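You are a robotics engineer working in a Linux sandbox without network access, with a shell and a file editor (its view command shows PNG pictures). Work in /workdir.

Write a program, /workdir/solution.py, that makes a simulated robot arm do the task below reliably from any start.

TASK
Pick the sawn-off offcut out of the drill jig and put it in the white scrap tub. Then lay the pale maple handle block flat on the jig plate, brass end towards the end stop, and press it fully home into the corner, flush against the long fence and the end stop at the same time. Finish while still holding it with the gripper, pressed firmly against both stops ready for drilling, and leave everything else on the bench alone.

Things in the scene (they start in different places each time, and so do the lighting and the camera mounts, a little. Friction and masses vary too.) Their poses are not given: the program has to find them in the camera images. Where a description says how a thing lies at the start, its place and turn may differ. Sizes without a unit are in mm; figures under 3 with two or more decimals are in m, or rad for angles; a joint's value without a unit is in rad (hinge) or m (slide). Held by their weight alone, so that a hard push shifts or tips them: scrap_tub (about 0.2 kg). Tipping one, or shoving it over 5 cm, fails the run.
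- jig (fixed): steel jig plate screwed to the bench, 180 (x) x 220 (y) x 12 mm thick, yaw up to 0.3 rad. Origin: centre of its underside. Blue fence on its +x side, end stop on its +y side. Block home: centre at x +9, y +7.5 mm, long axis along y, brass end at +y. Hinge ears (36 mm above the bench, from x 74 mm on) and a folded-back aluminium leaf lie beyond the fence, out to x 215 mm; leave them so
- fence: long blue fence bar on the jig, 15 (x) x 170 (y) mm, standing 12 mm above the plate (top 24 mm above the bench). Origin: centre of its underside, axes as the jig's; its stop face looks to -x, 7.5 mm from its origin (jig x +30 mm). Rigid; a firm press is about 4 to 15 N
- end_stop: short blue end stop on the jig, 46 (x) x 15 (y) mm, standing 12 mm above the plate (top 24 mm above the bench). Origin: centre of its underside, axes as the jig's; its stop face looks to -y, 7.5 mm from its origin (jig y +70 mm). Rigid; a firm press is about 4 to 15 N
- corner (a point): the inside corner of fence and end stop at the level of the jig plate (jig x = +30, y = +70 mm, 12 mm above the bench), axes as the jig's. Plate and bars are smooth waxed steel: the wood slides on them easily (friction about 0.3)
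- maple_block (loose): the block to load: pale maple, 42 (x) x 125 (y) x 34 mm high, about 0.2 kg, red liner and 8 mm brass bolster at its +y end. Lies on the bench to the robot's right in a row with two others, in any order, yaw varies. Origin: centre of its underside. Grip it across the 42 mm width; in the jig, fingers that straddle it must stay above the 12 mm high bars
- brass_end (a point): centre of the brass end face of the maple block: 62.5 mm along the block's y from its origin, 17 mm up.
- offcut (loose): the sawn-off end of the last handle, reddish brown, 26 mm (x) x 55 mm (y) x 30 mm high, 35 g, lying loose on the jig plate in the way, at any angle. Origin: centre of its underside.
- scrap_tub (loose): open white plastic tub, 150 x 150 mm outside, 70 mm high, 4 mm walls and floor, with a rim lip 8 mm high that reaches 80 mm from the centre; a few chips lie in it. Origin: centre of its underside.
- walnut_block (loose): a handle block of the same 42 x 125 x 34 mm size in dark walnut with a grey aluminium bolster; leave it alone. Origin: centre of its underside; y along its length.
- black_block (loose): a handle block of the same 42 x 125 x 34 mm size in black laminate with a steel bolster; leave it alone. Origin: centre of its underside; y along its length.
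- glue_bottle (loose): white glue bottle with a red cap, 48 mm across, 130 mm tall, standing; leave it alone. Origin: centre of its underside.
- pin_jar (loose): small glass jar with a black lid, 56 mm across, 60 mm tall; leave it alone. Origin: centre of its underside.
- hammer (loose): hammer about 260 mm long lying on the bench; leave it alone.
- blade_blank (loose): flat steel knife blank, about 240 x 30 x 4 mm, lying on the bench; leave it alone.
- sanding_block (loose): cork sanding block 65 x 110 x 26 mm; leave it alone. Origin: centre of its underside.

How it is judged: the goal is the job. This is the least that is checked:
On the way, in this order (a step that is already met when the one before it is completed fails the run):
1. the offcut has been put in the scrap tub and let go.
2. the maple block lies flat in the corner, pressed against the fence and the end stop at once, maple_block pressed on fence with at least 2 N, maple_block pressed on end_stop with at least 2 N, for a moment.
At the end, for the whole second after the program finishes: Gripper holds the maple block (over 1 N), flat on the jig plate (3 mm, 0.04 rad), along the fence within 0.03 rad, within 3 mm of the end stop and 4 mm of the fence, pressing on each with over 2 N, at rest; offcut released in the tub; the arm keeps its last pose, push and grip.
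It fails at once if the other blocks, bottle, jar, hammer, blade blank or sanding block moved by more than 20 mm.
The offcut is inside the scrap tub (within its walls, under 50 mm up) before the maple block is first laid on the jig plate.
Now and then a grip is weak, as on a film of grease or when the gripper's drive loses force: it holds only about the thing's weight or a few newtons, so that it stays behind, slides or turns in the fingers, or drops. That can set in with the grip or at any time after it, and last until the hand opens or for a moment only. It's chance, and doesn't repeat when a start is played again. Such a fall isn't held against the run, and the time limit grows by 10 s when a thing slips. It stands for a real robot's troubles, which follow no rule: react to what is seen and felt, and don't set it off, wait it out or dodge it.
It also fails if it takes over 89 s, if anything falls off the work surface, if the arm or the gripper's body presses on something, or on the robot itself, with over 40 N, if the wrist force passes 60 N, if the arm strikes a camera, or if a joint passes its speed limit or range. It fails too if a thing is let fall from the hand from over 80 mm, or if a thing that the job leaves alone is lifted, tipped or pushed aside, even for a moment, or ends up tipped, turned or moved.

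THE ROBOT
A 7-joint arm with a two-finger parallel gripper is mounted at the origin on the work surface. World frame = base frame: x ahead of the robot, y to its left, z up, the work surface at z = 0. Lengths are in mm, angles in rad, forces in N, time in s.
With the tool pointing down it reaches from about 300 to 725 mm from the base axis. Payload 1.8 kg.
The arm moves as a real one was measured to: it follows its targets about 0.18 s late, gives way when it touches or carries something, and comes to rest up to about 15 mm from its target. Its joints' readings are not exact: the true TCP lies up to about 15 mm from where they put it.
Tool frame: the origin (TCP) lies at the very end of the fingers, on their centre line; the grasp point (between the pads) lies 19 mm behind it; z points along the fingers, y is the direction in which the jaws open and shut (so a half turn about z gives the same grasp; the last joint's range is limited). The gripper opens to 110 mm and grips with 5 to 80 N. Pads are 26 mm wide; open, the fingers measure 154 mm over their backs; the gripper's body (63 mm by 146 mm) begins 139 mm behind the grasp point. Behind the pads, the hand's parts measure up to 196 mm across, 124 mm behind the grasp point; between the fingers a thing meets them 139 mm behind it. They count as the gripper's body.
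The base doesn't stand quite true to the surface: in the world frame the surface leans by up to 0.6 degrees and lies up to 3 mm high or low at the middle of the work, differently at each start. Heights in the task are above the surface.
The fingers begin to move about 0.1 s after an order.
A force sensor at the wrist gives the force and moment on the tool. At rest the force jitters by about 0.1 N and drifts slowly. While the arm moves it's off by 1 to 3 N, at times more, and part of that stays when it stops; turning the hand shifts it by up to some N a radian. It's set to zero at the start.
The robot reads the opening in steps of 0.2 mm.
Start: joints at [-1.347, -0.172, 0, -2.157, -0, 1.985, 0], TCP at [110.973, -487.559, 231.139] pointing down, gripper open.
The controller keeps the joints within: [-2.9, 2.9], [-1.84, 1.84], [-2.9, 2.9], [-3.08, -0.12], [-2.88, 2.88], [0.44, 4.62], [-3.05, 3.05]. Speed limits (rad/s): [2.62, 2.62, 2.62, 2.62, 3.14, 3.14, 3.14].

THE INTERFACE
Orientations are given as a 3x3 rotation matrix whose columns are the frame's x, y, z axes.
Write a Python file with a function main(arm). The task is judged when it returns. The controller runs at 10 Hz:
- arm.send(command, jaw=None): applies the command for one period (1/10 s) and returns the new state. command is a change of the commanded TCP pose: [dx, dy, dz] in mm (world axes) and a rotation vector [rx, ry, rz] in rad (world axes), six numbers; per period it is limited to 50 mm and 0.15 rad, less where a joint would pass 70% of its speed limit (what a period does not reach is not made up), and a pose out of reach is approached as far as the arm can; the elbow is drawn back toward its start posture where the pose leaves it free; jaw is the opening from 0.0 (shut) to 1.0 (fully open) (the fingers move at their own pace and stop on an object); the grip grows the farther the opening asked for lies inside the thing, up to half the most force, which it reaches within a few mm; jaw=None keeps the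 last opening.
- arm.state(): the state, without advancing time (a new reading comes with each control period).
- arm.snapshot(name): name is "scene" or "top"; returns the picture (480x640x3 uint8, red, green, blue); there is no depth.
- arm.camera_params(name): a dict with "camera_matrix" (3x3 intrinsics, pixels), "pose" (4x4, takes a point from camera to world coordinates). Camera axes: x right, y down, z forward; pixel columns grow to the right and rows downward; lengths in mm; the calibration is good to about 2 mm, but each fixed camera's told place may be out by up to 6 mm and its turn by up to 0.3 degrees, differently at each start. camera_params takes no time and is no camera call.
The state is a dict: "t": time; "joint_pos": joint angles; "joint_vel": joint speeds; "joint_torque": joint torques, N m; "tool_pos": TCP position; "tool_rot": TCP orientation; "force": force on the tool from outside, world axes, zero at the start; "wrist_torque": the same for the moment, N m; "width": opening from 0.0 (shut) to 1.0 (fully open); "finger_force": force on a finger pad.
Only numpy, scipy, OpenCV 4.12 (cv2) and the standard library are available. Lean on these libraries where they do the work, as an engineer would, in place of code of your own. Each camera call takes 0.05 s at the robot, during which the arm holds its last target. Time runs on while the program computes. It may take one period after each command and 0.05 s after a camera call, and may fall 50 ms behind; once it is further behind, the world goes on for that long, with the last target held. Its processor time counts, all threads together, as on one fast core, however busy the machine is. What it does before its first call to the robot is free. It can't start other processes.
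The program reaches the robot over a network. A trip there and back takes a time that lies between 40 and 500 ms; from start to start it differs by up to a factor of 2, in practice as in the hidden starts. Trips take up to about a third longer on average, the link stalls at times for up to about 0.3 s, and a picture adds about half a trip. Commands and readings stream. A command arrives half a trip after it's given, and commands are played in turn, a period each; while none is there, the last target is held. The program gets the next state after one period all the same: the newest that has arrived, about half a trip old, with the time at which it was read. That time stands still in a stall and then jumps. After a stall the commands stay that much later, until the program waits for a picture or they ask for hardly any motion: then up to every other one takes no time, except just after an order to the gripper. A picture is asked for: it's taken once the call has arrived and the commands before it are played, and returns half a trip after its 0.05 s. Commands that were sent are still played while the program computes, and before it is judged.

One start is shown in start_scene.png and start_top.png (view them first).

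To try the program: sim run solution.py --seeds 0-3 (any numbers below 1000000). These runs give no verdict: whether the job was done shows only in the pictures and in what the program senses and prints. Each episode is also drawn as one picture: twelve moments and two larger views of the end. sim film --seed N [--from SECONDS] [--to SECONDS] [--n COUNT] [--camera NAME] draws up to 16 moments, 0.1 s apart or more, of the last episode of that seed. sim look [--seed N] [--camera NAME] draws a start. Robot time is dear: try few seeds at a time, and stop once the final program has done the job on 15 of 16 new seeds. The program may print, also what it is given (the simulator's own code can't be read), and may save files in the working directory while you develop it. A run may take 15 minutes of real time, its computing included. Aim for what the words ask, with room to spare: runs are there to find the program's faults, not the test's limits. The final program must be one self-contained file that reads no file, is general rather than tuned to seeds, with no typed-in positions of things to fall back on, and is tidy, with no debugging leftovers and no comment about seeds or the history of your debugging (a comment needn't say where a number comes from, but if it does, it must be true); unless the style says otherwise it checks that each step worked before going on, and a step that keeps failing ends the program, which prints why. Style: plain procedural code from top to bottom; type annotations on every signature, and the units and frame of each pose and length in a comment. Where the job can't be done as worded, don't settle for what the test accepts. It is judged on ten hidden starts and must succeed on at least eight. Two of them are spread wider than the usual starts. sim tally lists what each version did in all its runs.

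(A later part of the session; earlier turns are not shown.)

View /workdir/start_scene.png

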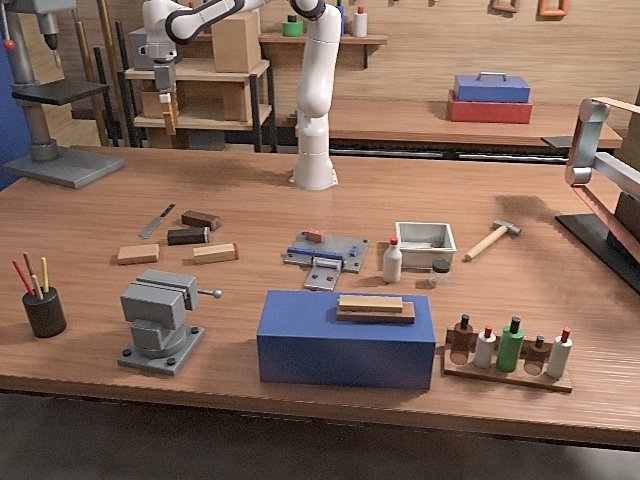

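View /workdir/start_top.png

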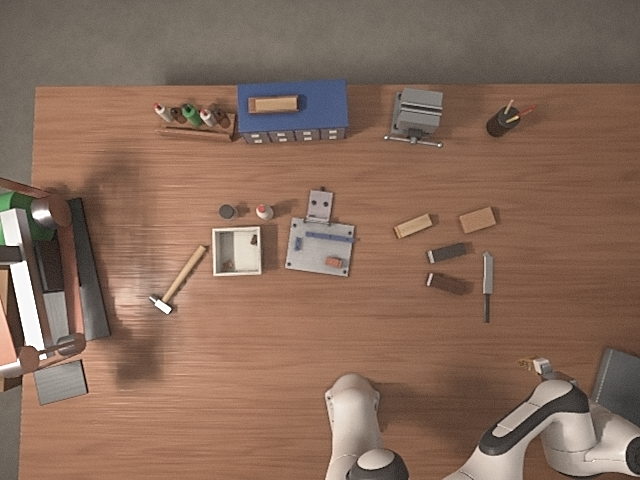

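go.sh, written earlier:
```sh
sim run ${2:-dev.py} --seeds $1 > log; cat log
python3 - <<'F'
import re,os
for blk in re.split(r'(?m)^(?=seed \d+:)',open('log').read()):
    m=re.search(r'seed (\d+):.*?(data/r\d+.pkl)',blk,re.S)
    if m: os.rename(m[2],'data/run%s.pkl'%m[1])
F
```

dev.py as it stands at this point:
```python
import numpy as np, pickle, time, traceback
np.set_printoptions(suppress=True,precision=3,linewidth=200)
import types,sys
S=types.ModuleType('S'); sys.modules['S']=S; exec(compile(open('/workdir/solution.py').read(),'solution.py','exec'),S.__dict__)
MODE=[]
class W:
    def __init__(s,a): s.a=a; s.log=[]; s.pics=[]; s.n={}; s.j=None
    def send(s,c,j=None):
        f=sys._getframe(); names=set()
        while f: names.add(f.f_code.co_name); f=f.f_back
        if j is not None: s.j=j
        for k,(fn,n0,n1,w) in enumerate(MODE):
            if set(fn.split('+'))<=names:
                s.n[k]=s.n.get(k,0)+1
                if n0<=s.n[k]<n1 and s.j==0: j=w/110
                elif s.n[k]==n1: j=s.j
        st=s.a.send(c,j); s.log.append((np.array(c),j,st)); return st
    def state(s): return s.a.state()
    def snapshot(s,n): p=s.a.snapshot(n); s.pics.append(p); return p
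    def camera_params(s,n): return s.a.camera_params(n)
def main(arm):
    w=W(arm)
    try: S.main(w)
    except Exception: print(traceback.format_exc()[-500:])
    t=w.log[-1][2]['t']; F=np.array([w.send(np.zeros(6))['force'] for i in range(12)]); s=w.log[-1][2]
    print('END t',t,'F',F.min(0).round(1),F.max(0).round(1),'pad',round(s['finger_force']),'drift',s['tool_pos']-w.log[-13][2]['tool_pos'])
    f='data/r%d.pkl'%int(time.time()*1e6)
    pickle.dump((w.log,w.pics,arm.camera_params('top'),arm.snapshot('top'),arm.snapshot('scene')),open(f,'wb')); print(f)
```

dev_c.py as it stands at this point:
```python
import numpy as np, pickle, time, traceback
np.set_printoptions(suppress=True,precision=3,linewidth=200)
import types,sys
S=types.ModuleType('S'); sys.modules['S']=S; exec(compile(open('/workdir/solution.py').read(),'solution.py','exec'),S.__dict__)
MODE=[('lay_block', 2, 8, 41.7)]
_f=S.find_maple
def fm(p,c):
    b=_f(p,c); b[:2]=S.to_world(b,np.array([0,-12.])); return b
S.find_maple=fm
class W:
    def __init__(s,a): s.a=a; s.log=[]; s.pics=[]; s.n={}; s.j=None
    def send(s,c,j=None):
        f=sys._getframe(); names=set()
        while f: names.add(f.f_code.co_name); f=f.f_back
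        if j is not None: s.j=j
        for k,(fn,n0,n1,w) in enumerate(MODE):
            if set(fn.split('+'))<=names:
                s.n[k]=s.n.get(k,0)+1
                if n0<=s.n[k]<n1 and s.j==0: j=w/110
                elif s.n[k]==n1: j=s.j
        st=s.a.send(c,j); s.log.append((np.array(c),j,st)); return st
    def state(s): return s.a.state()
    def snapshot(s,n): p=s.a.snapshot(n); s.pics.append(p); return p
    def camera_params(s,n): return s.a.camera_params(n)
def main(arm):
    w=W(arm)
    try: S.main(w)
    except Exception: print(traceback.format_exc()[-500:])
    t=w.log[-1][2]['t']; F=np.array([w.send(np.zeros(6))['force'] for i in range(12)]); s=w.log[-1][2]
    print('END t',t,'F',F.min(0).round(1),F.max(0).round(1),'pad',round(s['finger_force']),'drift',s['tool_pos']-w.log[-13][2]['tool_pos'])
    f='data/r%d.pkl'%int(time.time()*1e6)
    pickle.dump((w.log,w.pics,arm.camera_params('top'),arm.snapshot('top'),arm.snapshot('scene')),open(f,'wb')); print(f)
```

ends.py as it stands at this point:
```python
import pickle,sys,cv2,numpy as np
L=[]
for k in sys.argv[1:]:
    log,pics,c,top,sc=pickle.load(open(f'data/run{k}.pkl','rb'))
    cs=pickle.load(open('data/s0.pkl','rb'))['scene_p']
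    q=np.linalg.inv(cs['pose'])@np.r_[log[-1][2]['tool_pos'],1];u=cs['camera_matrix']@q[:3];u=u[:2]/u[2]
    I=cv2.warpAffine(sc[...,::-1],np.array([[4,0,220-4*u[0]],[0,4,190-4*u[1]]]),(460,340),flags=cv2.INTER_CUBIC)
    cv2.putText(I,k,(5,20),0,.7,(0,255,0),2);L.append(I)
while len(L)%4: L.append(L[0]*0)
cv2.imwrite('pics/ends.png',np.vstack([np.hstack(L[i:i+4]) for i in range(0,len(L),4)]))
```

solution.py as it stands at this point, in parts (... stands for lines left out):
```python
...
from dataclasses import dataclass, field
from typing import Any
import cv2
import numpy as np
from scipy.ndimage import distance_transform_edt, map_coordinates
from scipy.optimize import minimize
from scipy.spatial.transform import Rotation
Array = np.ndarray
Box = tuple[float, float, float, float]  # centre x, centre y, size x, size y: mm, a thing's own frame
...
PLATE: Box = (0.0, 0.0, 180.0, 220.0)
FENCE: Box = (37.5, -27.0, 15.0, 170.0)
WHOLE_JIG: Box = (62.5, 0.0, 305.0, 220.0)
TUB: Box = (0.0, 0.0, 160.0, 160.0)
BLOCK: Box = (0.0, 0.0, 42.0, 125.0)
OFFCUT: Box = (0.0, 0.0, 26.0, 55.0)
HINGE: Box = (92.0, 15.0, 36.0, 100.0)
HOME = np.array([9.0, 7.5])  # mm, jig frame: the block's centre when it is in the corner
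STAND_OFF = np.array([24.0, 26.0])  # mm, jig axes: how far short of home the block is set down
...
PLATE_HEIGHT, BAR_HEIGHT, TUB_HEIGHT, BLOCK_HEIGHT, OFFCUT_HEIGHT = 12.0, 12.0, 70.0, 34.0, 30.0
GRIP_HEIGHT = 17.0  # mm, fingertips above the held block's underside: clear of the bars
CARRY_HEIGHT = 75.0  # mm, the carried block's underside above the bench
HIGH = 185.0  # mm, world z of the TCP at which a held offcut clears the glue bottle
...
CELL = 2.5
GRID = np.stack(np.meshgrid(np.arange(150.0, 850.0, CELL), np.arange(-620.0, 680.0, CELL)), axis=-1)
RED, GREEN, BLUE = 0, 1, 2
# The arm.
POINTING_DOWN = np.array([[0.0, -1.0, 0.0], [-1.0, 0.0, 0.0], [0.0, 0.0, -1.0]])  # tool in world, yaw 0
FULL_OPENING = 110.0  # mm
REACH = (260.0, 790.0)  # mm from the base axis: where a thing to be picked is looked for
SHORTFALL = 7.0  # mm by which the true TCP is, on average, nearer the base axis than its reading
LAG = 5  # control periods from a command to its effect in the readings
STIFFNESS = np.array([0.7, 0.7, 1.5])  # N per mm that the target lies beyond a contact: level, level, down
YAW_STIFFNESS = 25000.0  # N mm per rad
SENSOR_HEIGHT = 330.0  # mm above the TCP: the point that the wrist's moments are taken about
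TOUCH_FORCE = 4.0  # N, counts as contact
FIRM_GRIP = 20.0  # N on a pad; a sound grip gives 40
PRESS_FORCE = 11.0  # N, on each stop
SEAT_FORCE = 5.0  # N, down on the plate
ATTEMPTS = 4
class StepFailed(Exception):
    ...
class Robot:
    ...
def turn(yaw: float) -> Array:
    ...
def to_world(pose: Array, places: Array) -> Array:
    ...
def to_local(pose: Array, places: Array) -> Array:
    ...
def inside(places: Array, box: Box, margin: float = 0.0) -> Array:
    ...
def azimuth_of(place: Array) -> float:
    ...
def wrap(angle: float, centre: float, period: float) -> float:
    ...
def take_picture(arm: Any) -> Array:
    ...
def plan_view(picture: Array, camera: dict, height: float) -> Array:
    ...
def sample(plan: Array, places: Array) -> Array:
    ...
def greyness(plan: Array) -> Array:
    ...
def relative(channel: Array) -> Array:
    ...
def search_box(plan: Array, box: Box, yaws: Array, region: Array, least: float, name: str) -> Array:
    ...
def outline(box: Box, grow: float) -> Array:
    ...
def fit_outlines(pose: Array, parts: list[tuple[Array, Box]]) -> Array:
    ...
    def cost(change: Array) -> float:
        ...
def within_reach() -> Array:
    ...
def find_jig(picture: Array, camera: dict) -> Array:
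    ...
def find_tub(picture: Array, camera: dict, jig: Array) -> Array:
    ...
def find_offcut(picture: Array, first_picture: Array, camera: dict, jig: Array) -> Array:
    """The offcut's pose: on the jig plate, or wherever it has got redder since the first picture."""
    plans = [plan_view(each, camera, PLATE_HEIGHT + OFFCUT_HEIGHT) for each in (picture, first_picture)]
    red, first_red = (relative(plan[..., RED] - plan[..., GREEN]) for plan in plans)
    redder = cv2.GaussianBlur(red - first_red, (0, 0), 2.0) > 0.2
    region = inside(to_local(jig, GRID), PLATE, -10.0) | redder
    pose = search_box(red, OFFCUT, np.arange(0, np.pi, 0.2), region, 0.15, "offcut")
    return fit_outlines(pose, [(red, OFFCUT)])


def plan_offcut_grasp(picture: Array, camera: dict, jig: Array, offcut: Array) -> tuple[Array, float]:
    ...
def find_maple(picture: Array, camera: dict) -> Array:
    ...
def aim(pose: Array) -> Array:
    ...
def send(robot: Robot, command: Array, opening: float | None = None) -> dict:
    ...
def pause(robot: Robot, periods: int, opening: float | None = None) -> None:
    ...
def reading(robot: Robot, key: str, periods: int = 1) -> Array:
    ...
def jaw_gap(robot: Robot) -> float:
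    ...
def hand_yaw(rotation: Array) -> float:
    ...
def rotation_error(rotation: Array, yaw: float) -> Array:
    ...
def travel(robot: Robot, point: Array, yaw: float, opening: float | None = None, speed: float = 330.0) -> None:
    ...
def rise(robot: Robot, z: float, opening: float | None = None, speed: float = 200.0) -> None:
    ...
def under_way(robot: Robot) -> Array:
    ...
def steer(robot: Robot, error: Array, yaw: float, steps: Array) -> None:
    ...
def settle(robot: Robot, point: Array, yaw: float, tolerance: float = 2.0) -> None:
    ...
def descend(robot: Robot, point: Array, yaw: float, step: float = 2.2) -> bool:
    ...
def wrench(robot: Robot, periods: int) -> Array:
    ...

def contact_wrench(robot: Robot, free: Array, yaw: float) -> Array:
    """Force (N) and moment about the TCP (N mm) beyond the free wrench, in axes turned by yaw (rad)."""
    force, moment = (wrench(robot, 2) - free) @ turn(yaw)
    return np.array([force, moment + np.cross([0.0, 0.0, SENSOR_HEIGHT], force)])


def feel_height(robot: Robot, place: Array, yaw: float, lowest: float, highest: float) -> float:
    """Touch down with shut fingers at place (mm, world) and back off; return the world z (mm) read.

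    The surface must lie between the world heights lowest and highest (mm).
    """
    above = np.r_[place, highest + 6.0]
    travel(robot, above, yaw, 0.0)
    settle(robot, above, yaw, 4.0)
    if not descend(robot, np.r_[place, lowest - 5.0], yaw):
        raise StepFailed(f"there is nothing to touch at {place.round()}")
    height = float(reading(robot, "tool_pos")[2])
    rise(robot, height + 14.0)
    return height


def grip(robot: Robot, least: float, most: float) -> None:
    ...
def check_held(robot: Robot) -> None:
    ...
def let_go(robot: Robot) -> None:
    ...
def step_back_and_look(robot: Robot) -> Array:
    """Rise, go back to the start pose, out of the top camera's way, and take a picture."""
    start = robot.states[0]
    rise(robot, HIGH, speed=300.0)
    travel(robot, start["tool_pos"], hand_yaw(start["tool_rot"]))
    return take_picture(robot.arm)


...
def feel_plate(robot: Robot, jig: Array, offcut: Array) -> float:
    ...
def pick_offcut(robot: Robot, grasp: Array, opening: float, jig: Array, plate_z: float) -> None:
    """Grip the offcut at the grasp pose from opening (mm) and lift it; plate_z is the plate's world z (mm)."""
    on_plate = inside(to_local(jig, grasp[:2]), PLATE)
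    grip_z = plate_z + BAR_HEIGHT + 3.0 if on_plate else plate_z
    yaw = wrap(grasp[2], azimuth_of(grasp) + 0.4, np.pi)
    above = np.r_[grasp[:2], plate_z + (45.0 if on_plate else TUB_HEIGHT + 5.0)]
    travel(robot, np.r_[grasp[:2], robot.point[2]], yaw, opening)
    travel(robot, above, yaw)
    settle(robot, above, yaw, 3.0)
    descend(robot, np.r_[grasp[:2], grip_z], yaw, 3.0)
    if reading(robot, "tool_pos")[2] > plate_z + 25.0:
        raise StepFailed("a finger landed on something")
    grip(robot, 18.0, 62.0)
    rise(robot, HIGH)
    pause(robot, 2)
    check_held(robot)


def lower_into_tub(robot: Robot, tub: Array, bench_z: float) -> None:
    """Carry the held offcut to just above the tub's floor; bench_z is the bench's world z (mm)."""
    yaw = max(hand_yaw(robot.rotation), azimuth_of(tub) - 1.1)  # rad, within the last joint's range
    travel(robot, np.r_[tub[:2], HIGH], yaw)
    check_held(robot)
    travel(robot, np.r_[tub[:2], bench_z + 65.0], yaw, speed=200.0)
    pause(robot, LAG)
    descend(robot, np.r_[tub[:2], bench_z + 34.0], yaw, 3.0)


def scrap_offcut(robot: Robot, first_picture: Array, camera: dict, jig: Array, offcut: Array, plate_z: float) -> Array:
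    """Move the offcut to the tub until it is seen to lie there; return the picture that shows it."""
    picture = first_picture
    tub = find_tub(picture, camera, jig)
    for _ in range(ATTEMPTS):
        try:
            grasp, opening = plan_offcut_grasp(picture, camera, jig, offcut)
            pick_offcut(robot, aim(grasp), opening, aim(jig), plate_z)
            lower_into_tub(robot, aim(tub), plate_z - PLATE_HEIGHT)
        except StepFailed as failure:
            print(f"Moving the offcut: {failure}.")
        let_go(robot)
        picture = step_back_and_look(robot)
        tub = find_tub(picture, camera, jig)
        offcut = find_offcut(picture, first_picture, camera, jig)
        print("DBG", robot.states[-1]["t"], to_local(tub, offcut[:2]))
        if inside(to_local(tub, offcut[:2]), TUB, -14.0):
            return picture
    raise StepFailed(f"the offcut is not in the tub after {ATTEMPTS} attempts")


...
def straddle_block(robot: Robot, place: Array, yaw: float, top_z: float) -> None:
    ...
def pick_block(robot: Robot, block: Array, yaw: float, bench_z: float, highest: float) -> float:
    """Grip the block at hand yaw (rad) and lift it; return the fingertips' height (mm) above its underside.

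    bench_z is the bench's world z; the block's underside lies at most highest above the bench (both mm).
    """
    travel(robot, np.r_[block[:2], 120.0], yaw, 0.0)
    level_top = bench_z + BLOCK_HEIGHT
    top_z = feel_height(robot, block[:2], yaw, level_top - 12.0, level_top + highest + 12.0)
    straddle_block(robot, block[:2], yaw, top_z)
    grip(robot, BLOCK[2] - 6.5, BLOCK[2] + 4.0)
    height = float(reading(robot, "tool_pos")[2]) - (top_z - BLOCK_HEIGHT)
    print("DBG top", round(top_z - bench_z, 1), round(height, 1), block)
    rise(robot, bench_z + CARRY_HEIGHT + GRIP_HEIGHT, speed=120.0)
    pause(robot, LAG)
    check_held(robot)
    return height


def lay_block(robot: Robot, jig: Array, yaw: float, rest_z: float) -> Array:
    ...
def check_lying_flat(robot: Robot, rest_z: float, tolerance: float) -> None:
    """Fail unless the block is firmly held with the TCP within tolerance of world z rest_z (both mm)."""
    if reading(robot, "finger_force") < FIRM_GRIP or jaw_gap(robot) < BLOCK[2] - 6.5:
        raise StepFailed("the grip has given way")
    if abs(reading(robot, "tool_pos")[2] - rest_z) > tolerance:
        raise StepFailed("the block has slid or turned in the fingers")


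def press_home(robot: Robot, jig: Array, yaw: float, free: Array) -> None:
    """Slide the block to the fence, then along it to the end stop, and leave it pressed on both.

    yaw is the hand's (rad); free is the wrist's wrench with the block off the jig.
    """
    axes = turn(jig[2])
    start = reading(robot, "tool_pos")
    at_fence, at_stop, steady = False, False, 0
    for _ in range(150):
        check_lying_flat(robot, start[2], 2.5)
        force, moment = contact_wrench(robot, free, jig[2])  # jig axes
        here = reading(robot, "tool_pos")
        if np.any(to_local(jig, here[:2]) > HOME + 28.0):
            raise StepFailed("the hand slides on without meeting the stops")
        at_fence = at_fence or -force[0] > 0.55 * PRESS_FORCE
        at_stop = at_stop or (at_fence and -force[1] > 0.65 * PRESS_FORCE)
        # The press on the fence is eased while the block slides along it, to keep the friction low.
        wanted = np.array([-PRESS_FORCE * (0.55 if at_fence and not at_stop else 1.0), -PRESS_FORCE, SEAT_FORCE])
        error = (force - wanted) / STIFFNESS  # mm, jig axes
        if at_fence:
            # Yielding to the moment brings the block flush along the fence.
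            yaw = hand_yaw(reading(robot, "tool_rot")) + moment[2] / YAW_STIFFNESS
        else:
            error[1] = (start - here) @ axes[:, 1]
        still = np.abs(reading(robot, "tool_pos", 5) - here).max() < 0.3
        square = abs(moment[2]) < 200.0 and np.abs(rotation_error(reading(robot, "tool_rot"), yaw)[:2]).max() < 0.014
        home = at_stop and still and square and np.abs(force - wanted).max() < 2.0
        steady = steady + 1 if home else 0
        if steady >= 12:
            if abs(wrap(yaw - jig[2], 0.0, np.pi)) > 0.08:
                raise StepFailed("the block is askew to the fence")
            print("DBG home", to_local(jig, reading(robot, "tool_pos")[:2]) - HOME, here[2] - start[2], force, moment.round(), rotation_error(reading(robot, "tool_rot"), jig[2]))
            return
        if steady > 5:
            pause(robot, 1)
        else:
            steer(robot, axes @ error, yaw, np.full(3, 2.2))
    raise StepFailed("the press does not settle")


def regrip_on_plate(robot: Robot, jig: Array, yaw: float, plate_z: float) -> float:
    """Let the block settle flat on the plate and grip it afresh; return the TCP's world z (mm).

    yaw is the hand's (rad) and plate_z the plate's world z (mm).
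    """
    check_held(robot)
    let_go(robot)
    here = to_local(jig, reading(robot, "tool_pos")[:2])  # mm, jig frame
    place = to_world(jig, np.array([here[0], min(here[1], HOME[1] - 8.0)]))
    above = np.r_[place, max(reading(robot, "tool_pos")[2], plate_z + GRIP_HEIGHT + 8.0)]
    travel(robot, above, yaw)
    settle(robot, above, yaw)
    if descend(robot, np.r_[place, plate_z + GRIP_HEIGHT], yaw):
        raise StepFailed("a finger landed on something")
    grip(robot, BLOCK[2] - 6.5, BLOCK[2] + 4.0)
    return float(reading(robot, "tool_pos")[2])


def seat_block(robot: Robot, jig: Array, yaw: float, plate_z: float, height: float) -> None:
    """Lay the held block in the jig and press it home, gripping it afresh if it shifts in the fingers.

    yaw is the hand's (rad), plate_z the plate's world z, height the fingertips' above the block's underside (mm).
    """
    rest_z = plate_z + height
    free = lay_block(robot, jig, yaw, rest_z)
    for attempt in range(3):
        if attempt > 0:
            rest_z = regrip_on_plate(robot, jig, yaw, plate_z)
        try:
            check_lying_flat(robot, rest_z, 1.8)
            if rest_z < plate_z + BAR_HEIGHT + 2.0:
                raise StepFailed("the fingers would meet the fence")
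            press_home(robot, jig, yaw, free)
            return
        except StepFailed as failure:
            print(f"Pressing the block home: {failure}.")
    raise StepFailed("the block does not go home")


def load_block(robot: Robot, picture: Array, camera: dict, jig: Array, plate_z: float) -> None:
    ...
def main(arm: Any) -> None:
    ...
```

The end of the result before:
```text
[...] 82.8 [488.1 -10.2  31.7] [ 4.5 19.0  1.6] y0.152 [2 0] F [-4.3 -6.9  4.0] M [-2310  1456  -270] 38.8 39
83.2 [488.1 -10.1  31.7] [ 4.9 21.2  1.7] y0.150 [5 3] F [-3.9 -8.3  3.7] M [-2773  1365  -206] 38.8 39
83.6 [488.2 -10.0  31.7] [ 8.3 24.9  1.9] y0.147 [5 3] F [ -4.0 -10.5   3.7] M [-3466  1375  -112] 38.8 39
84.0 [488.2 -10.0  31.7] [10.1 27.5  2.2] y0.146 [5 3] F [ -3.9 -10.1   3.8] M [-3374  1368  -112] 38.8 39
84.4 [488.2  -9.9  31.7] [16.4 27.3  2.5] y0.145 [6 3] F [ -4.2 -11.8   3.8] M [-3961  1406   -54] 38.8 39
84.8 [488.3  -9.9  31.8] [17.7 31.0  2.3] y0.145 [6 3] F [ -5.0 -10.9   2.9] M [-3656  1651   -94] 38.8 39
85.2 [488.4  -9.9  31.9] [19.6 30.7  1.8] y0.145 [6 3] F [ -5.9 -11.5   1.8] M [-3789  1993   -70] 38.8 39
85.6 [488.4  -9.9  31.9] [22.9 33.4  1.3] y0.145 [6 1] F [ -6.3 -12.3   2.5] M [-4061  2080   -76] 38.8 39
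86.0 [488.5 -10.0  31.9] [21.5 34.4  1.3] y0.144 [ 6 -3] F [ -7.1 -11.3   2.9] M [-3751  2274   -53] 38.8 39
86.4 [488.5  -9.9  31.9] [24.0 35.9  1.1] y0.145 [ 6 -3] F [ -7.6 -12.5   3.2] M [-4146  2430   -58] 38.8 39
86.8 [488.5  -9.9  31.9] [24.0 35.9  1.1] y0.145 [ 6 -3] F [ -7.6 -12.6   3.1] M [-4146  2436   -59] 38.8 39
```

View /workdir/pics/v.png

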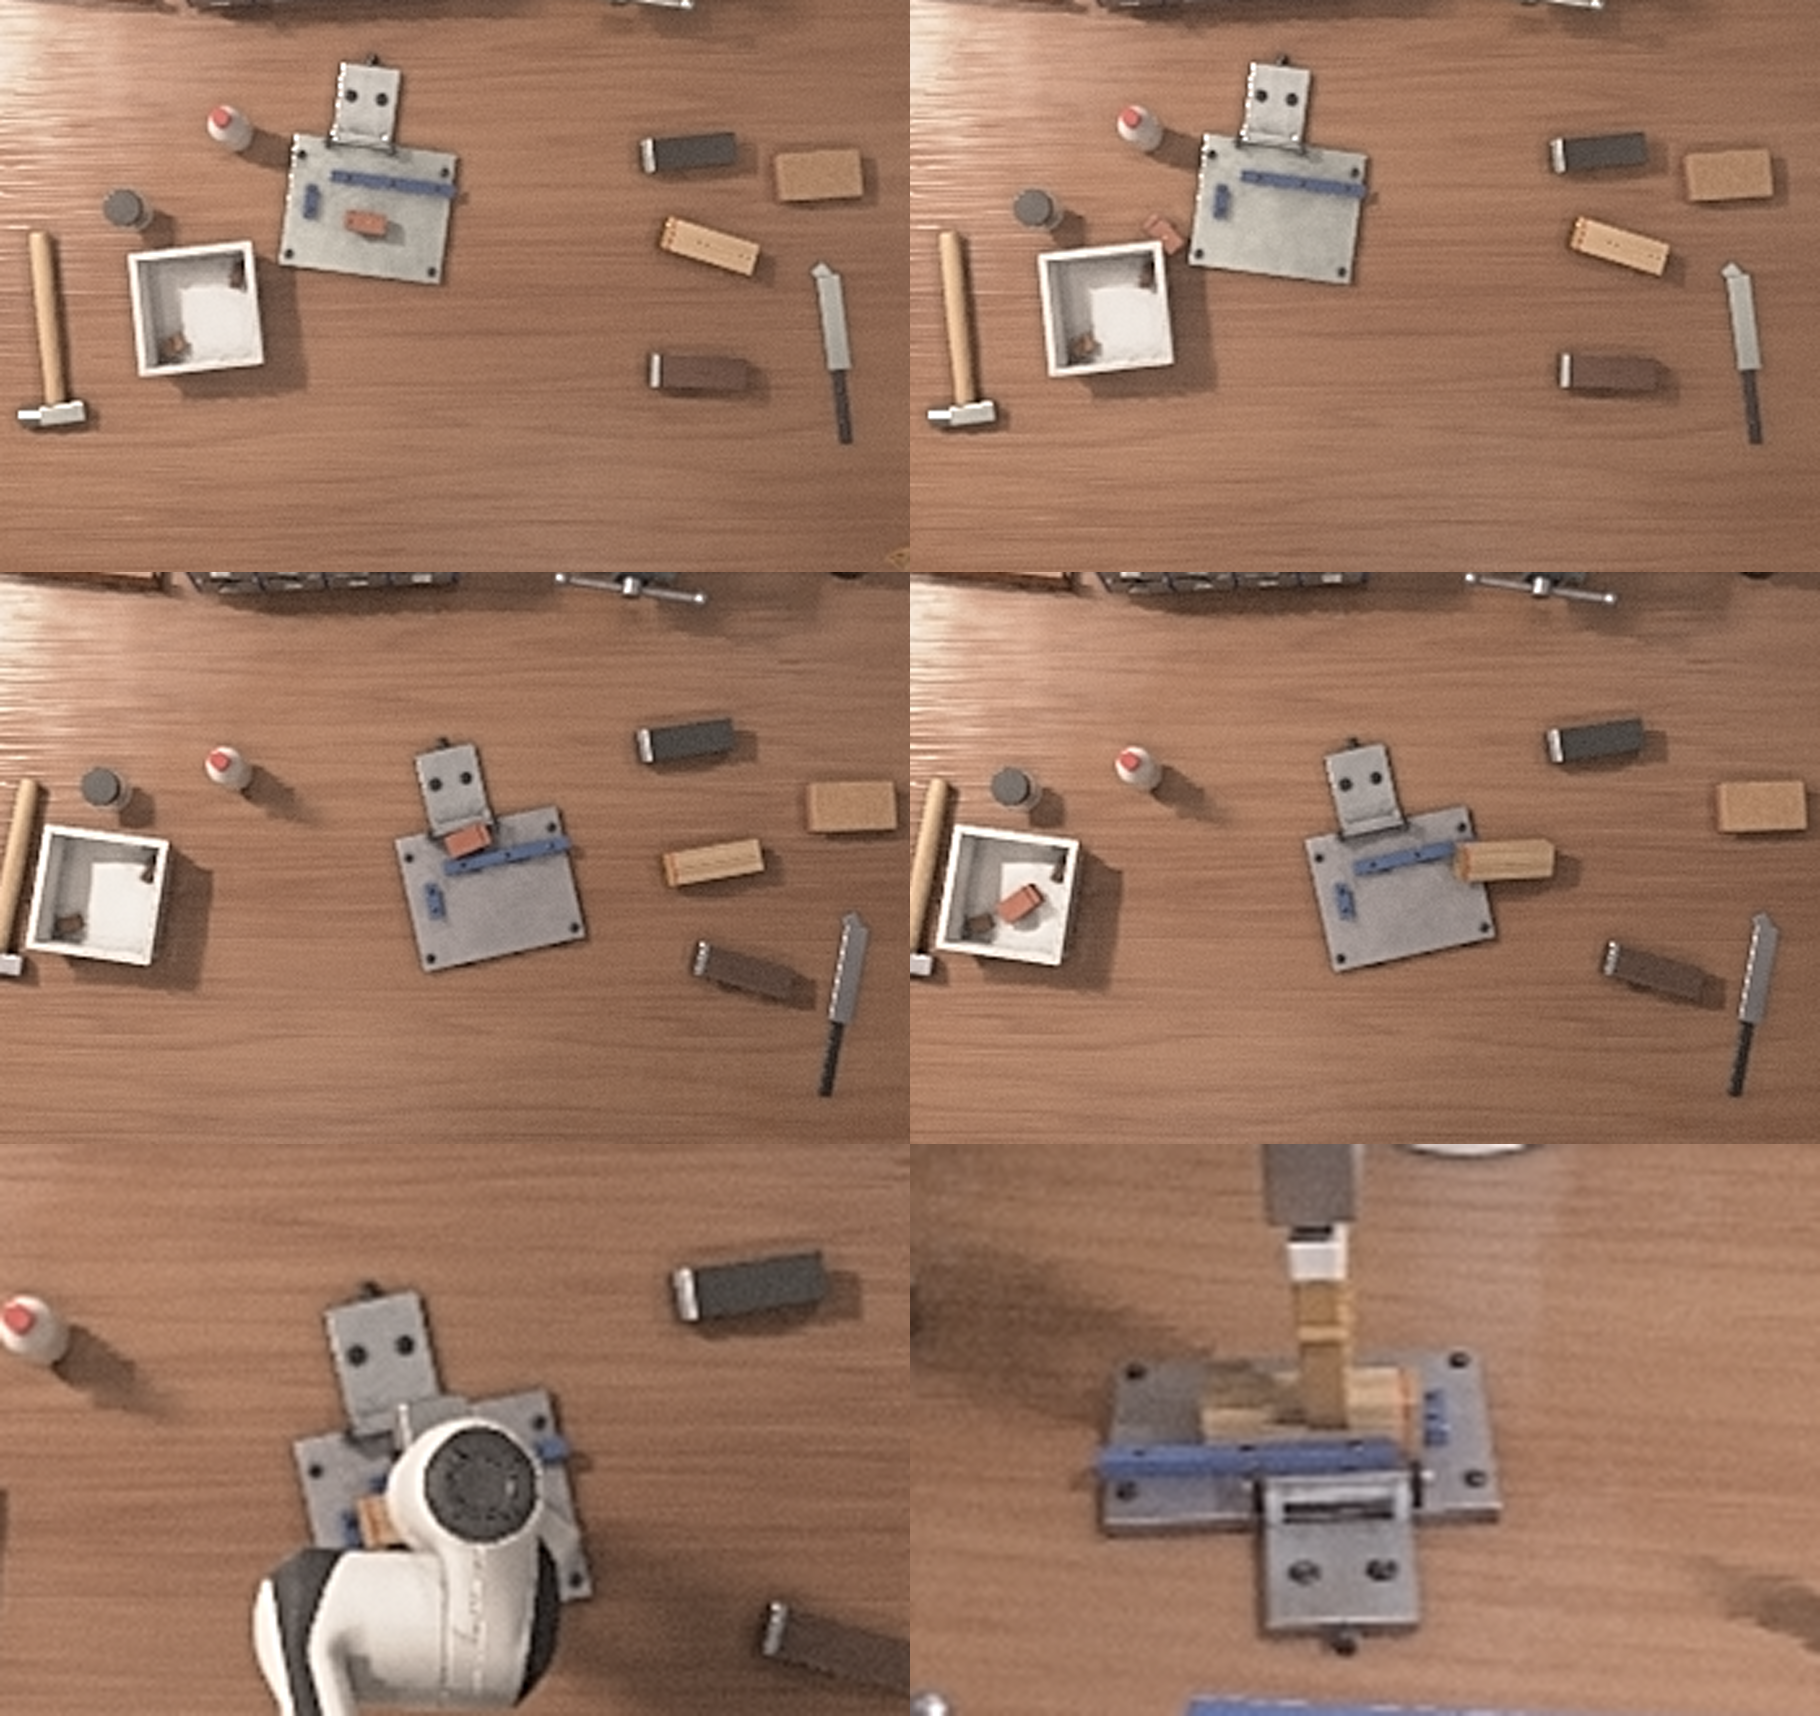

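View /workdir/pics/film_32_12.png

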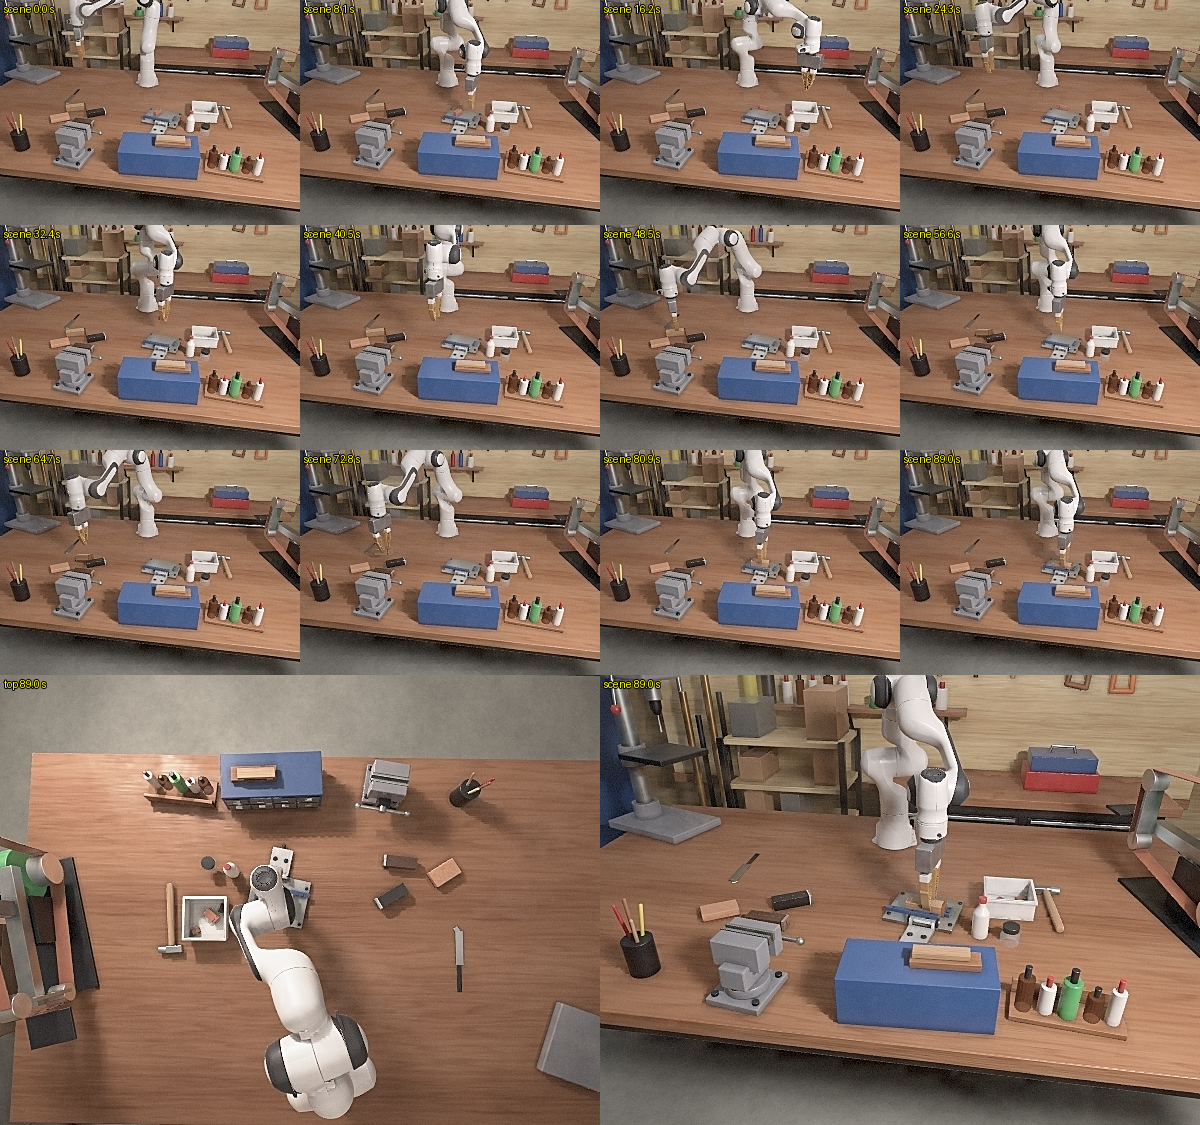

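```bash
cd /workdir; python3 - <<'E'
s=open('solution.py').read()
def rep(a,b):
    global s
    assert a in s,a
    s=s.replace(a,b)
rep('''"""The offcut's pose: on the jig plate, or wherever it has got redder since the first picture."""''','''"""The offcut's pose: where the picture is redder than the first picture with a bare jig plate."""''')
rep("""    redder = cv2.GaussianBlur(red - first_red, (0, 0), 2.0) > 0.2
    region = inside(to_local(jig, GRID), PLATE, -10.0) | redder
    pose = search_box(red, OFFCUT, np.arange(0, np.pi, 0.2), region, 0.15, "offcut")
    return fit_outlines(pose, [(red, OFFCUT)])""","""    plate = inside(to_local(jig, GRID), PLATE, -6.0)
    first_red[plate] = np.median(first_red[plate])
    redder = np.maximum(red - first_red, 0.0)
    pose = search_box(redder, OFFCUT, np.arange(0, np.pi, 0.2), within_reach(), 0.09, "offcut")
    return fit_outlines(pose, [(redder, OFFCUT)])""")
rep("def feel_height(robot: Robot, place: Array, yaw: float, lowest","def feel_height(robot: Robot, place: Array, yaw: float, lowest")
rep("Touch down with shut fingers at place (mm, world) and back off; return the world z (mm) read.","Touch the fingertips down at place (mm, world) and hand yaw (rad); back off and return the world z (mm).")
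rep("    travel(robot, above, yaw, 0.0)\n    settle(robot, above, yaw, 4.0)","    travel(robot, above, yaw)\n    settle(robot, above, yaw, 4.0)")
rep("    travel(robot, np.r_[block[:2], 120.0], yaw, 0.0)\n","    # With the fingertips parted, one of them is still well on the block's top when the aim is off.\n    travel(robot, np.r_[block[:2], 120.0], yaw, 24.0)\n")
rep("""hand_yaw(start["tool_rot"]))
""","""hand_yaw(start["tool_rot"]))
    pause(robot, 2)
""")
rep("YAW_STIFFNESS = 25000.0","YAW_STIFFNESS = 16000.0")
rep("""    at_fence, at_stop, steady = False, False, 0
    for _ in range(150):""","""    at_fence, flush, at_stop, steady = False, False, False, 0
    for _ in range(180):""")
rep("""        at_fence = at_fence or -force[0] > 0.55 * PRESS_FORCE
        at_stop = at_stop or (at_fence and -force[1] > 0.65 * PRESS_FORCE)
""","""        balanced = abs(moment[2]) < -force[0] * 22.0  # the fence's push acts within 22 mm of the grip
        at_fence = at_fence or -force[0] > 0.4 * PRESS_FORCE
        flush = flush or (balanced and -force[0] > 0.55 * PRESS_FORCE)
        at_stop = at_stop or (flush and -force[1] > 0.65 * PRESS_FORCE)
""")
rep("0.55 if at_fence and not at_stop","0.55 if flush and not at_stop")
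rep("""        else:
            error[1] = (start""","""        if not flush:
            error[1] = (start""")
rep("""        square = abs(moment[2]) < 200.0 and np.abs(""","""        upright = np.abs(""")
rep("still and square and","still and balanced and upright and")
rep("> 0.08:","> 0.2:")
open('solution.py','w').write(s)
d=open('dev.py').read()
d=d.replace("    f='data/r","""    end=(arm.snapshot('top'),arm.snapshot('scene')); n=len(w.log)
    if t<78:
        st=w.log[-1][2]; P=w.log[0][2]['tool_pos']+sum(l[0][:3] for l in w.log); R=w.log[0][2]['tool_rot']
        for l in w.log: R=S.Rotation.from_rotvec(l[0][3:]).as_matrix()@R
        r=S.Robot(arm,P,R,sent=[l[0] for l in w.log],states=[l[2] for l in w.log])
        S.let_go(r); pic=S.step_back_and_look(r); cam=arm.camera_params('top'); first=np.mean(w.pics[:2],0).astype(np.float32)
        j=S.find_jig(first,cam); S.BLOCK_HEIGHT=46.; b=S.find_maple(pic,cam); print('TRUE',S.to_local(j,b[:2])-S.HOME,round(b[2]-j[2],3)); w.pics.append(pic)
    f='data/r""").replace("arm.snapshot('top'),arm.snapshot('scene')),open","*end),open")
open('dev.py','w').write(d)
for n,m,x in (('a',[('lower_into_tub',6,9,45)],''),('b',[('press_home',35,60,41.7)],"_f=S.find_maple\ndef fm(p,c):\n    b=_f(p,c); b[:2]=S.to_world(b,np.array([17.*(S.BLOCK_HEIGHT<40),0])); return b\nS.find_maple=fm\n"),('c',[],"_f=S.find_maple\ndef fm(p,c):\n    b=_f(p,c); b[2]+=0.12*(S.BLOCK_HEIGHT<40); return b\nS.find_maple=fm\n")):
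    open(f'dev_{n}.py','w').write(d.replace("MODE=[]\n",f"MODE={m}\n"+x))
import pickle,numpy as np,solution as S
for k in (13,14,4,9):
    log,pics,c,top,sc=pickle.load(open(f'data/run{k}.pkl','rb'));a,b=[np.mean(pics[i:i+2],0).astype(np.float32) for i in (0,2)]
    j=S.find_jig(a,c);S.find_offcut(a,a,c,j);o=S.find_offcut(b,a,c,j);print(o,S.plan_offcut_grasp(b,c,j,o))
E
F='DBG \(jig\|tub\|ends\)\|data/\|printed'; bash go.sh 13 dev_a.py| grep -v "$F"; bash go.sh 17 dev_a.py| grep -v "$F"; bash go.sh 15 dev_b.py| grep -v "$F";  bash go.sh 11 dev_c.py| grep -v "$F"
```

```text
DBG jig 0.304
DBG offcut 0.516
DBG offcut 0.131
[570.55384245 292.30621027   2.28586442] (array([570.55384245, 292.30621027,   3.85666075]), 90.0)
DBG jig 0.384
DBG offcut 0.626
DBG offcut 0.688
[5.39727156e+02 1.09880741e+01 3.77201462e-01] (array([5.39727156e+02, 1.09880741e+01, 3.77201462e-01]), 68.0)
DBG jig 0.371
DBG offcut 0.496
DBG offcut 0.547
[376.75823849 421.95504255   1.35726382] (array([376.75823849, 421.95504255,   1.35726382]), 68.0)
DBG jig 0.358
DBG offcut 0.591
DBG offcut 0.556
[448.81734521 383.14493223   0.92213846] (array([448.81734521, 383.14493223,   0.92213846]), 68.0)
seed 13: ran (87.51 s, 1.62 s of it while the program computed)
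  peaks (forces smoothed over 0.04 s; joint_speed as a share of its limit): {'wrist_N': 14.71, 'joint_speed': 0.34}
    DBG offcut 0.516
    DBG [602.229 136.898  -0.139] [-20.686  -0.692] 14.255119391654743
    DBG grip 23.7 40.0 [0.4 0.2 0.7]
    DBG offcut 0.102
    DBG 23.375 [ -44.676 -146.274]
    DBG grip 0.4 2.0 [0.3 0.4 0.8]
    Moving the offcut: the jaws shut to 0 mm.
    DBG offcut 0.101
    DBG 38.05 [ -30.599 -176.318]
    DBG grip 24.1 40.0 [0.1 0.2 2.3]
    DBG offcut 0.408
    DBG 58.175 [11.984 12.877]
    DBG maple block 0.498
    DBG grip 39.8 40.0 [-0.1  0.6  1.1]
    DBG top 33.6 16.0 [ 548.547 -325.23    -0.324]
    DBG lay 0.4878616997129619 [  -0.104    0.271   -2.086  -62.638 -188.218   -2.57 ]
    DBG home [-2.651  1.644] 0.7201164145625221 [-9.591 -9.833  6.694] [200. 199. 118.] [ 0.007 -0.012 -0.011]
    The offcut is in the tub and the maple block is pressed home.
    END t 84.4833 F [-11.1  -8.3   4.5] [-10.8  -8.1   4.7] pad 40 drift [ 0.001 -0.007 -0.004]
seed 13 drawn, picture: /workdir/pics/film_35_13.png
1 run
seed 17: ran (80.6 s, 1.82 s of it while the program computed)
  peaks (forces smoothed over 0.04 s; joint_speed as a share of its limit): {'wrist_N': 18.9, 'joint_speed': 0.45}
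    DBG offcut 0.624
    DBG [661.791 -15.369  -0.085] [-23.754   7.92 ] 14.899003296715822
    DBG grip 24.5 38.0 [0.1 0.1 1.2]
    Moving the offcut: it slipped out of the fingers.
    DBG offcut 0.326
    DBG 20.6833 [220.904 -94.711]
    DBG grip 23.7 40.0 [-0.5 -0.2  2.7]
    DBG offcut 0.729
    DBG 41.5167 [-1.205 -2.745]
    DBG maple block 0.482
    DBG grip 39.6 40.0 [-0.2  0.8  3.1]
    DBG top 30.5 14.8 [ 393.922 -373.238   -0.569]
    DBG lay 0.4965207690530882 [  0.264  -0.154  -1.453 -95.569 -60.962 -13.502]
    DBG home [ 7.814 -4.512] 0.7881056060006628 [-11.586 -11.521   6.121] [-14. 121.  97.] [0.005 0.006 0.007]
    The offcut is in the tub and the maple block is pressed home.
    END t 70.8833 F [-12.3 -10.9   4.6] [-12.2 -10.7   4.8] pad 40 drift [-0.006  0.016 -0.006]
    DBG maple block 0.742
    TRUE [-1.23   1.149] 0.007
seed 17 drawn, picture: /workdir/pics/film_36_17.png
1 run
seed 15: stopped at 89.00 s: out of time (89.0 s, 1.18 s of it while the program computed)
  peaks (forces smoothed over 0.04 s; joint_speed as a share of its limit): {'wrist_N': 20.18, 'joint_speed': 0.49}
    DBG offcut 0.652
    DBG [589.957  52.023  -0.27 ] [-36.208  23.037] 11.080212649295747
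    DBG grip 23.7 40.0 [-0.6 -0.2  2.2]
    DBG offcut 0.675
    DBG 24.9167 [-6.182 -8.152]
    DBG maple block 0.304
    DBG landed [[ -1.156   1.098   4.948]
     [ 69.882  32.816 -45.14 ]]
    DBG grip 39.6 40.0 [-0.6  0.2  1. ]
    DBG top 33.2 17.3 [ 623.466 -199.195    0.731]
    DBG lay 0.925179884636524 [   0.144   -0.283   -1.424  -39.612 -162.789    1.496]
    Pressing the block home: the grip has given way.
    DBG grip 39.6 40.0 [ 0.4  0.1 -1.4]
    Pressing the block home: the grip has given way.
    DBG grip 39.6 40.0 [-1.1  0.1  2.4]
    Pressing the block home: the grip has given way.
    Loading the block: the block does not go home.
    DBG maple block 0.684
    DBG grip 39.8 40.0 [-8.6  1.5  7.8]
    DBG top 46.5 17.0 [621.365  38.365  -0.271]
    DBG lay 1.1317726174218983 [   0.346   -0.318   -1.16   -37.571 -133.453    8.149]
    Pressing the block home: the grip has given way.
    DBG grip 39.6 40.0 [ 0.  -0.2  1.6]
    Pressing the block home: the grip has given way.
seed 15 drawn, picture: /workdir/pics/film_37_15.png
1 run
seed 11: ran (65.82 s, 1.52 s of it while the program computed)
  peaks (forces smoothed over 0.04 s; joint_speed as a share of its limit): {'wrist_N': 19.41, 'joint_speed': 0.42}
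    DBG offcut 0.621
    DBG [411.266 138.503  -0.284] [-16.372  -4.417] 10.137872696811636
    DBG grip 23.7 40.0 [-0.1 -0.   0.9]
    DBG offcut 0.585
    DBG 24.2833 [-11.493   4.465]
    DBG maple block 0.49
    DBG grip 40.6 38.0 [-0.2 -0.1  0.6]
    DBG top 38.1 18.2 [ 607.723 -357.934    0.299]
    DBG lay 0.7718957594377294 [  -0.192   -0.049   -1.598   13.713 -182.939    0.23 ]
    DBG home [9.527 8.003] 0.5023850544134696 [-11.006 -10.806   6.046] [-19. 292. -48.] [ 0.     0.002 -0.063]
    The offcut is in the tub and the maple block is pressed home.
    END t 56.3583 F [-13.9  -7.4   4.5] [-13.7  -7.2   4.6] pad 39 drift [ 0.001  0.002 -0.   ]
    DBG maple block 0.829
    TRUE [-0.191 -0.158] 0.003
seed 11 drawn, picture: /workdir/pics/film_38_11.png
1 run
```

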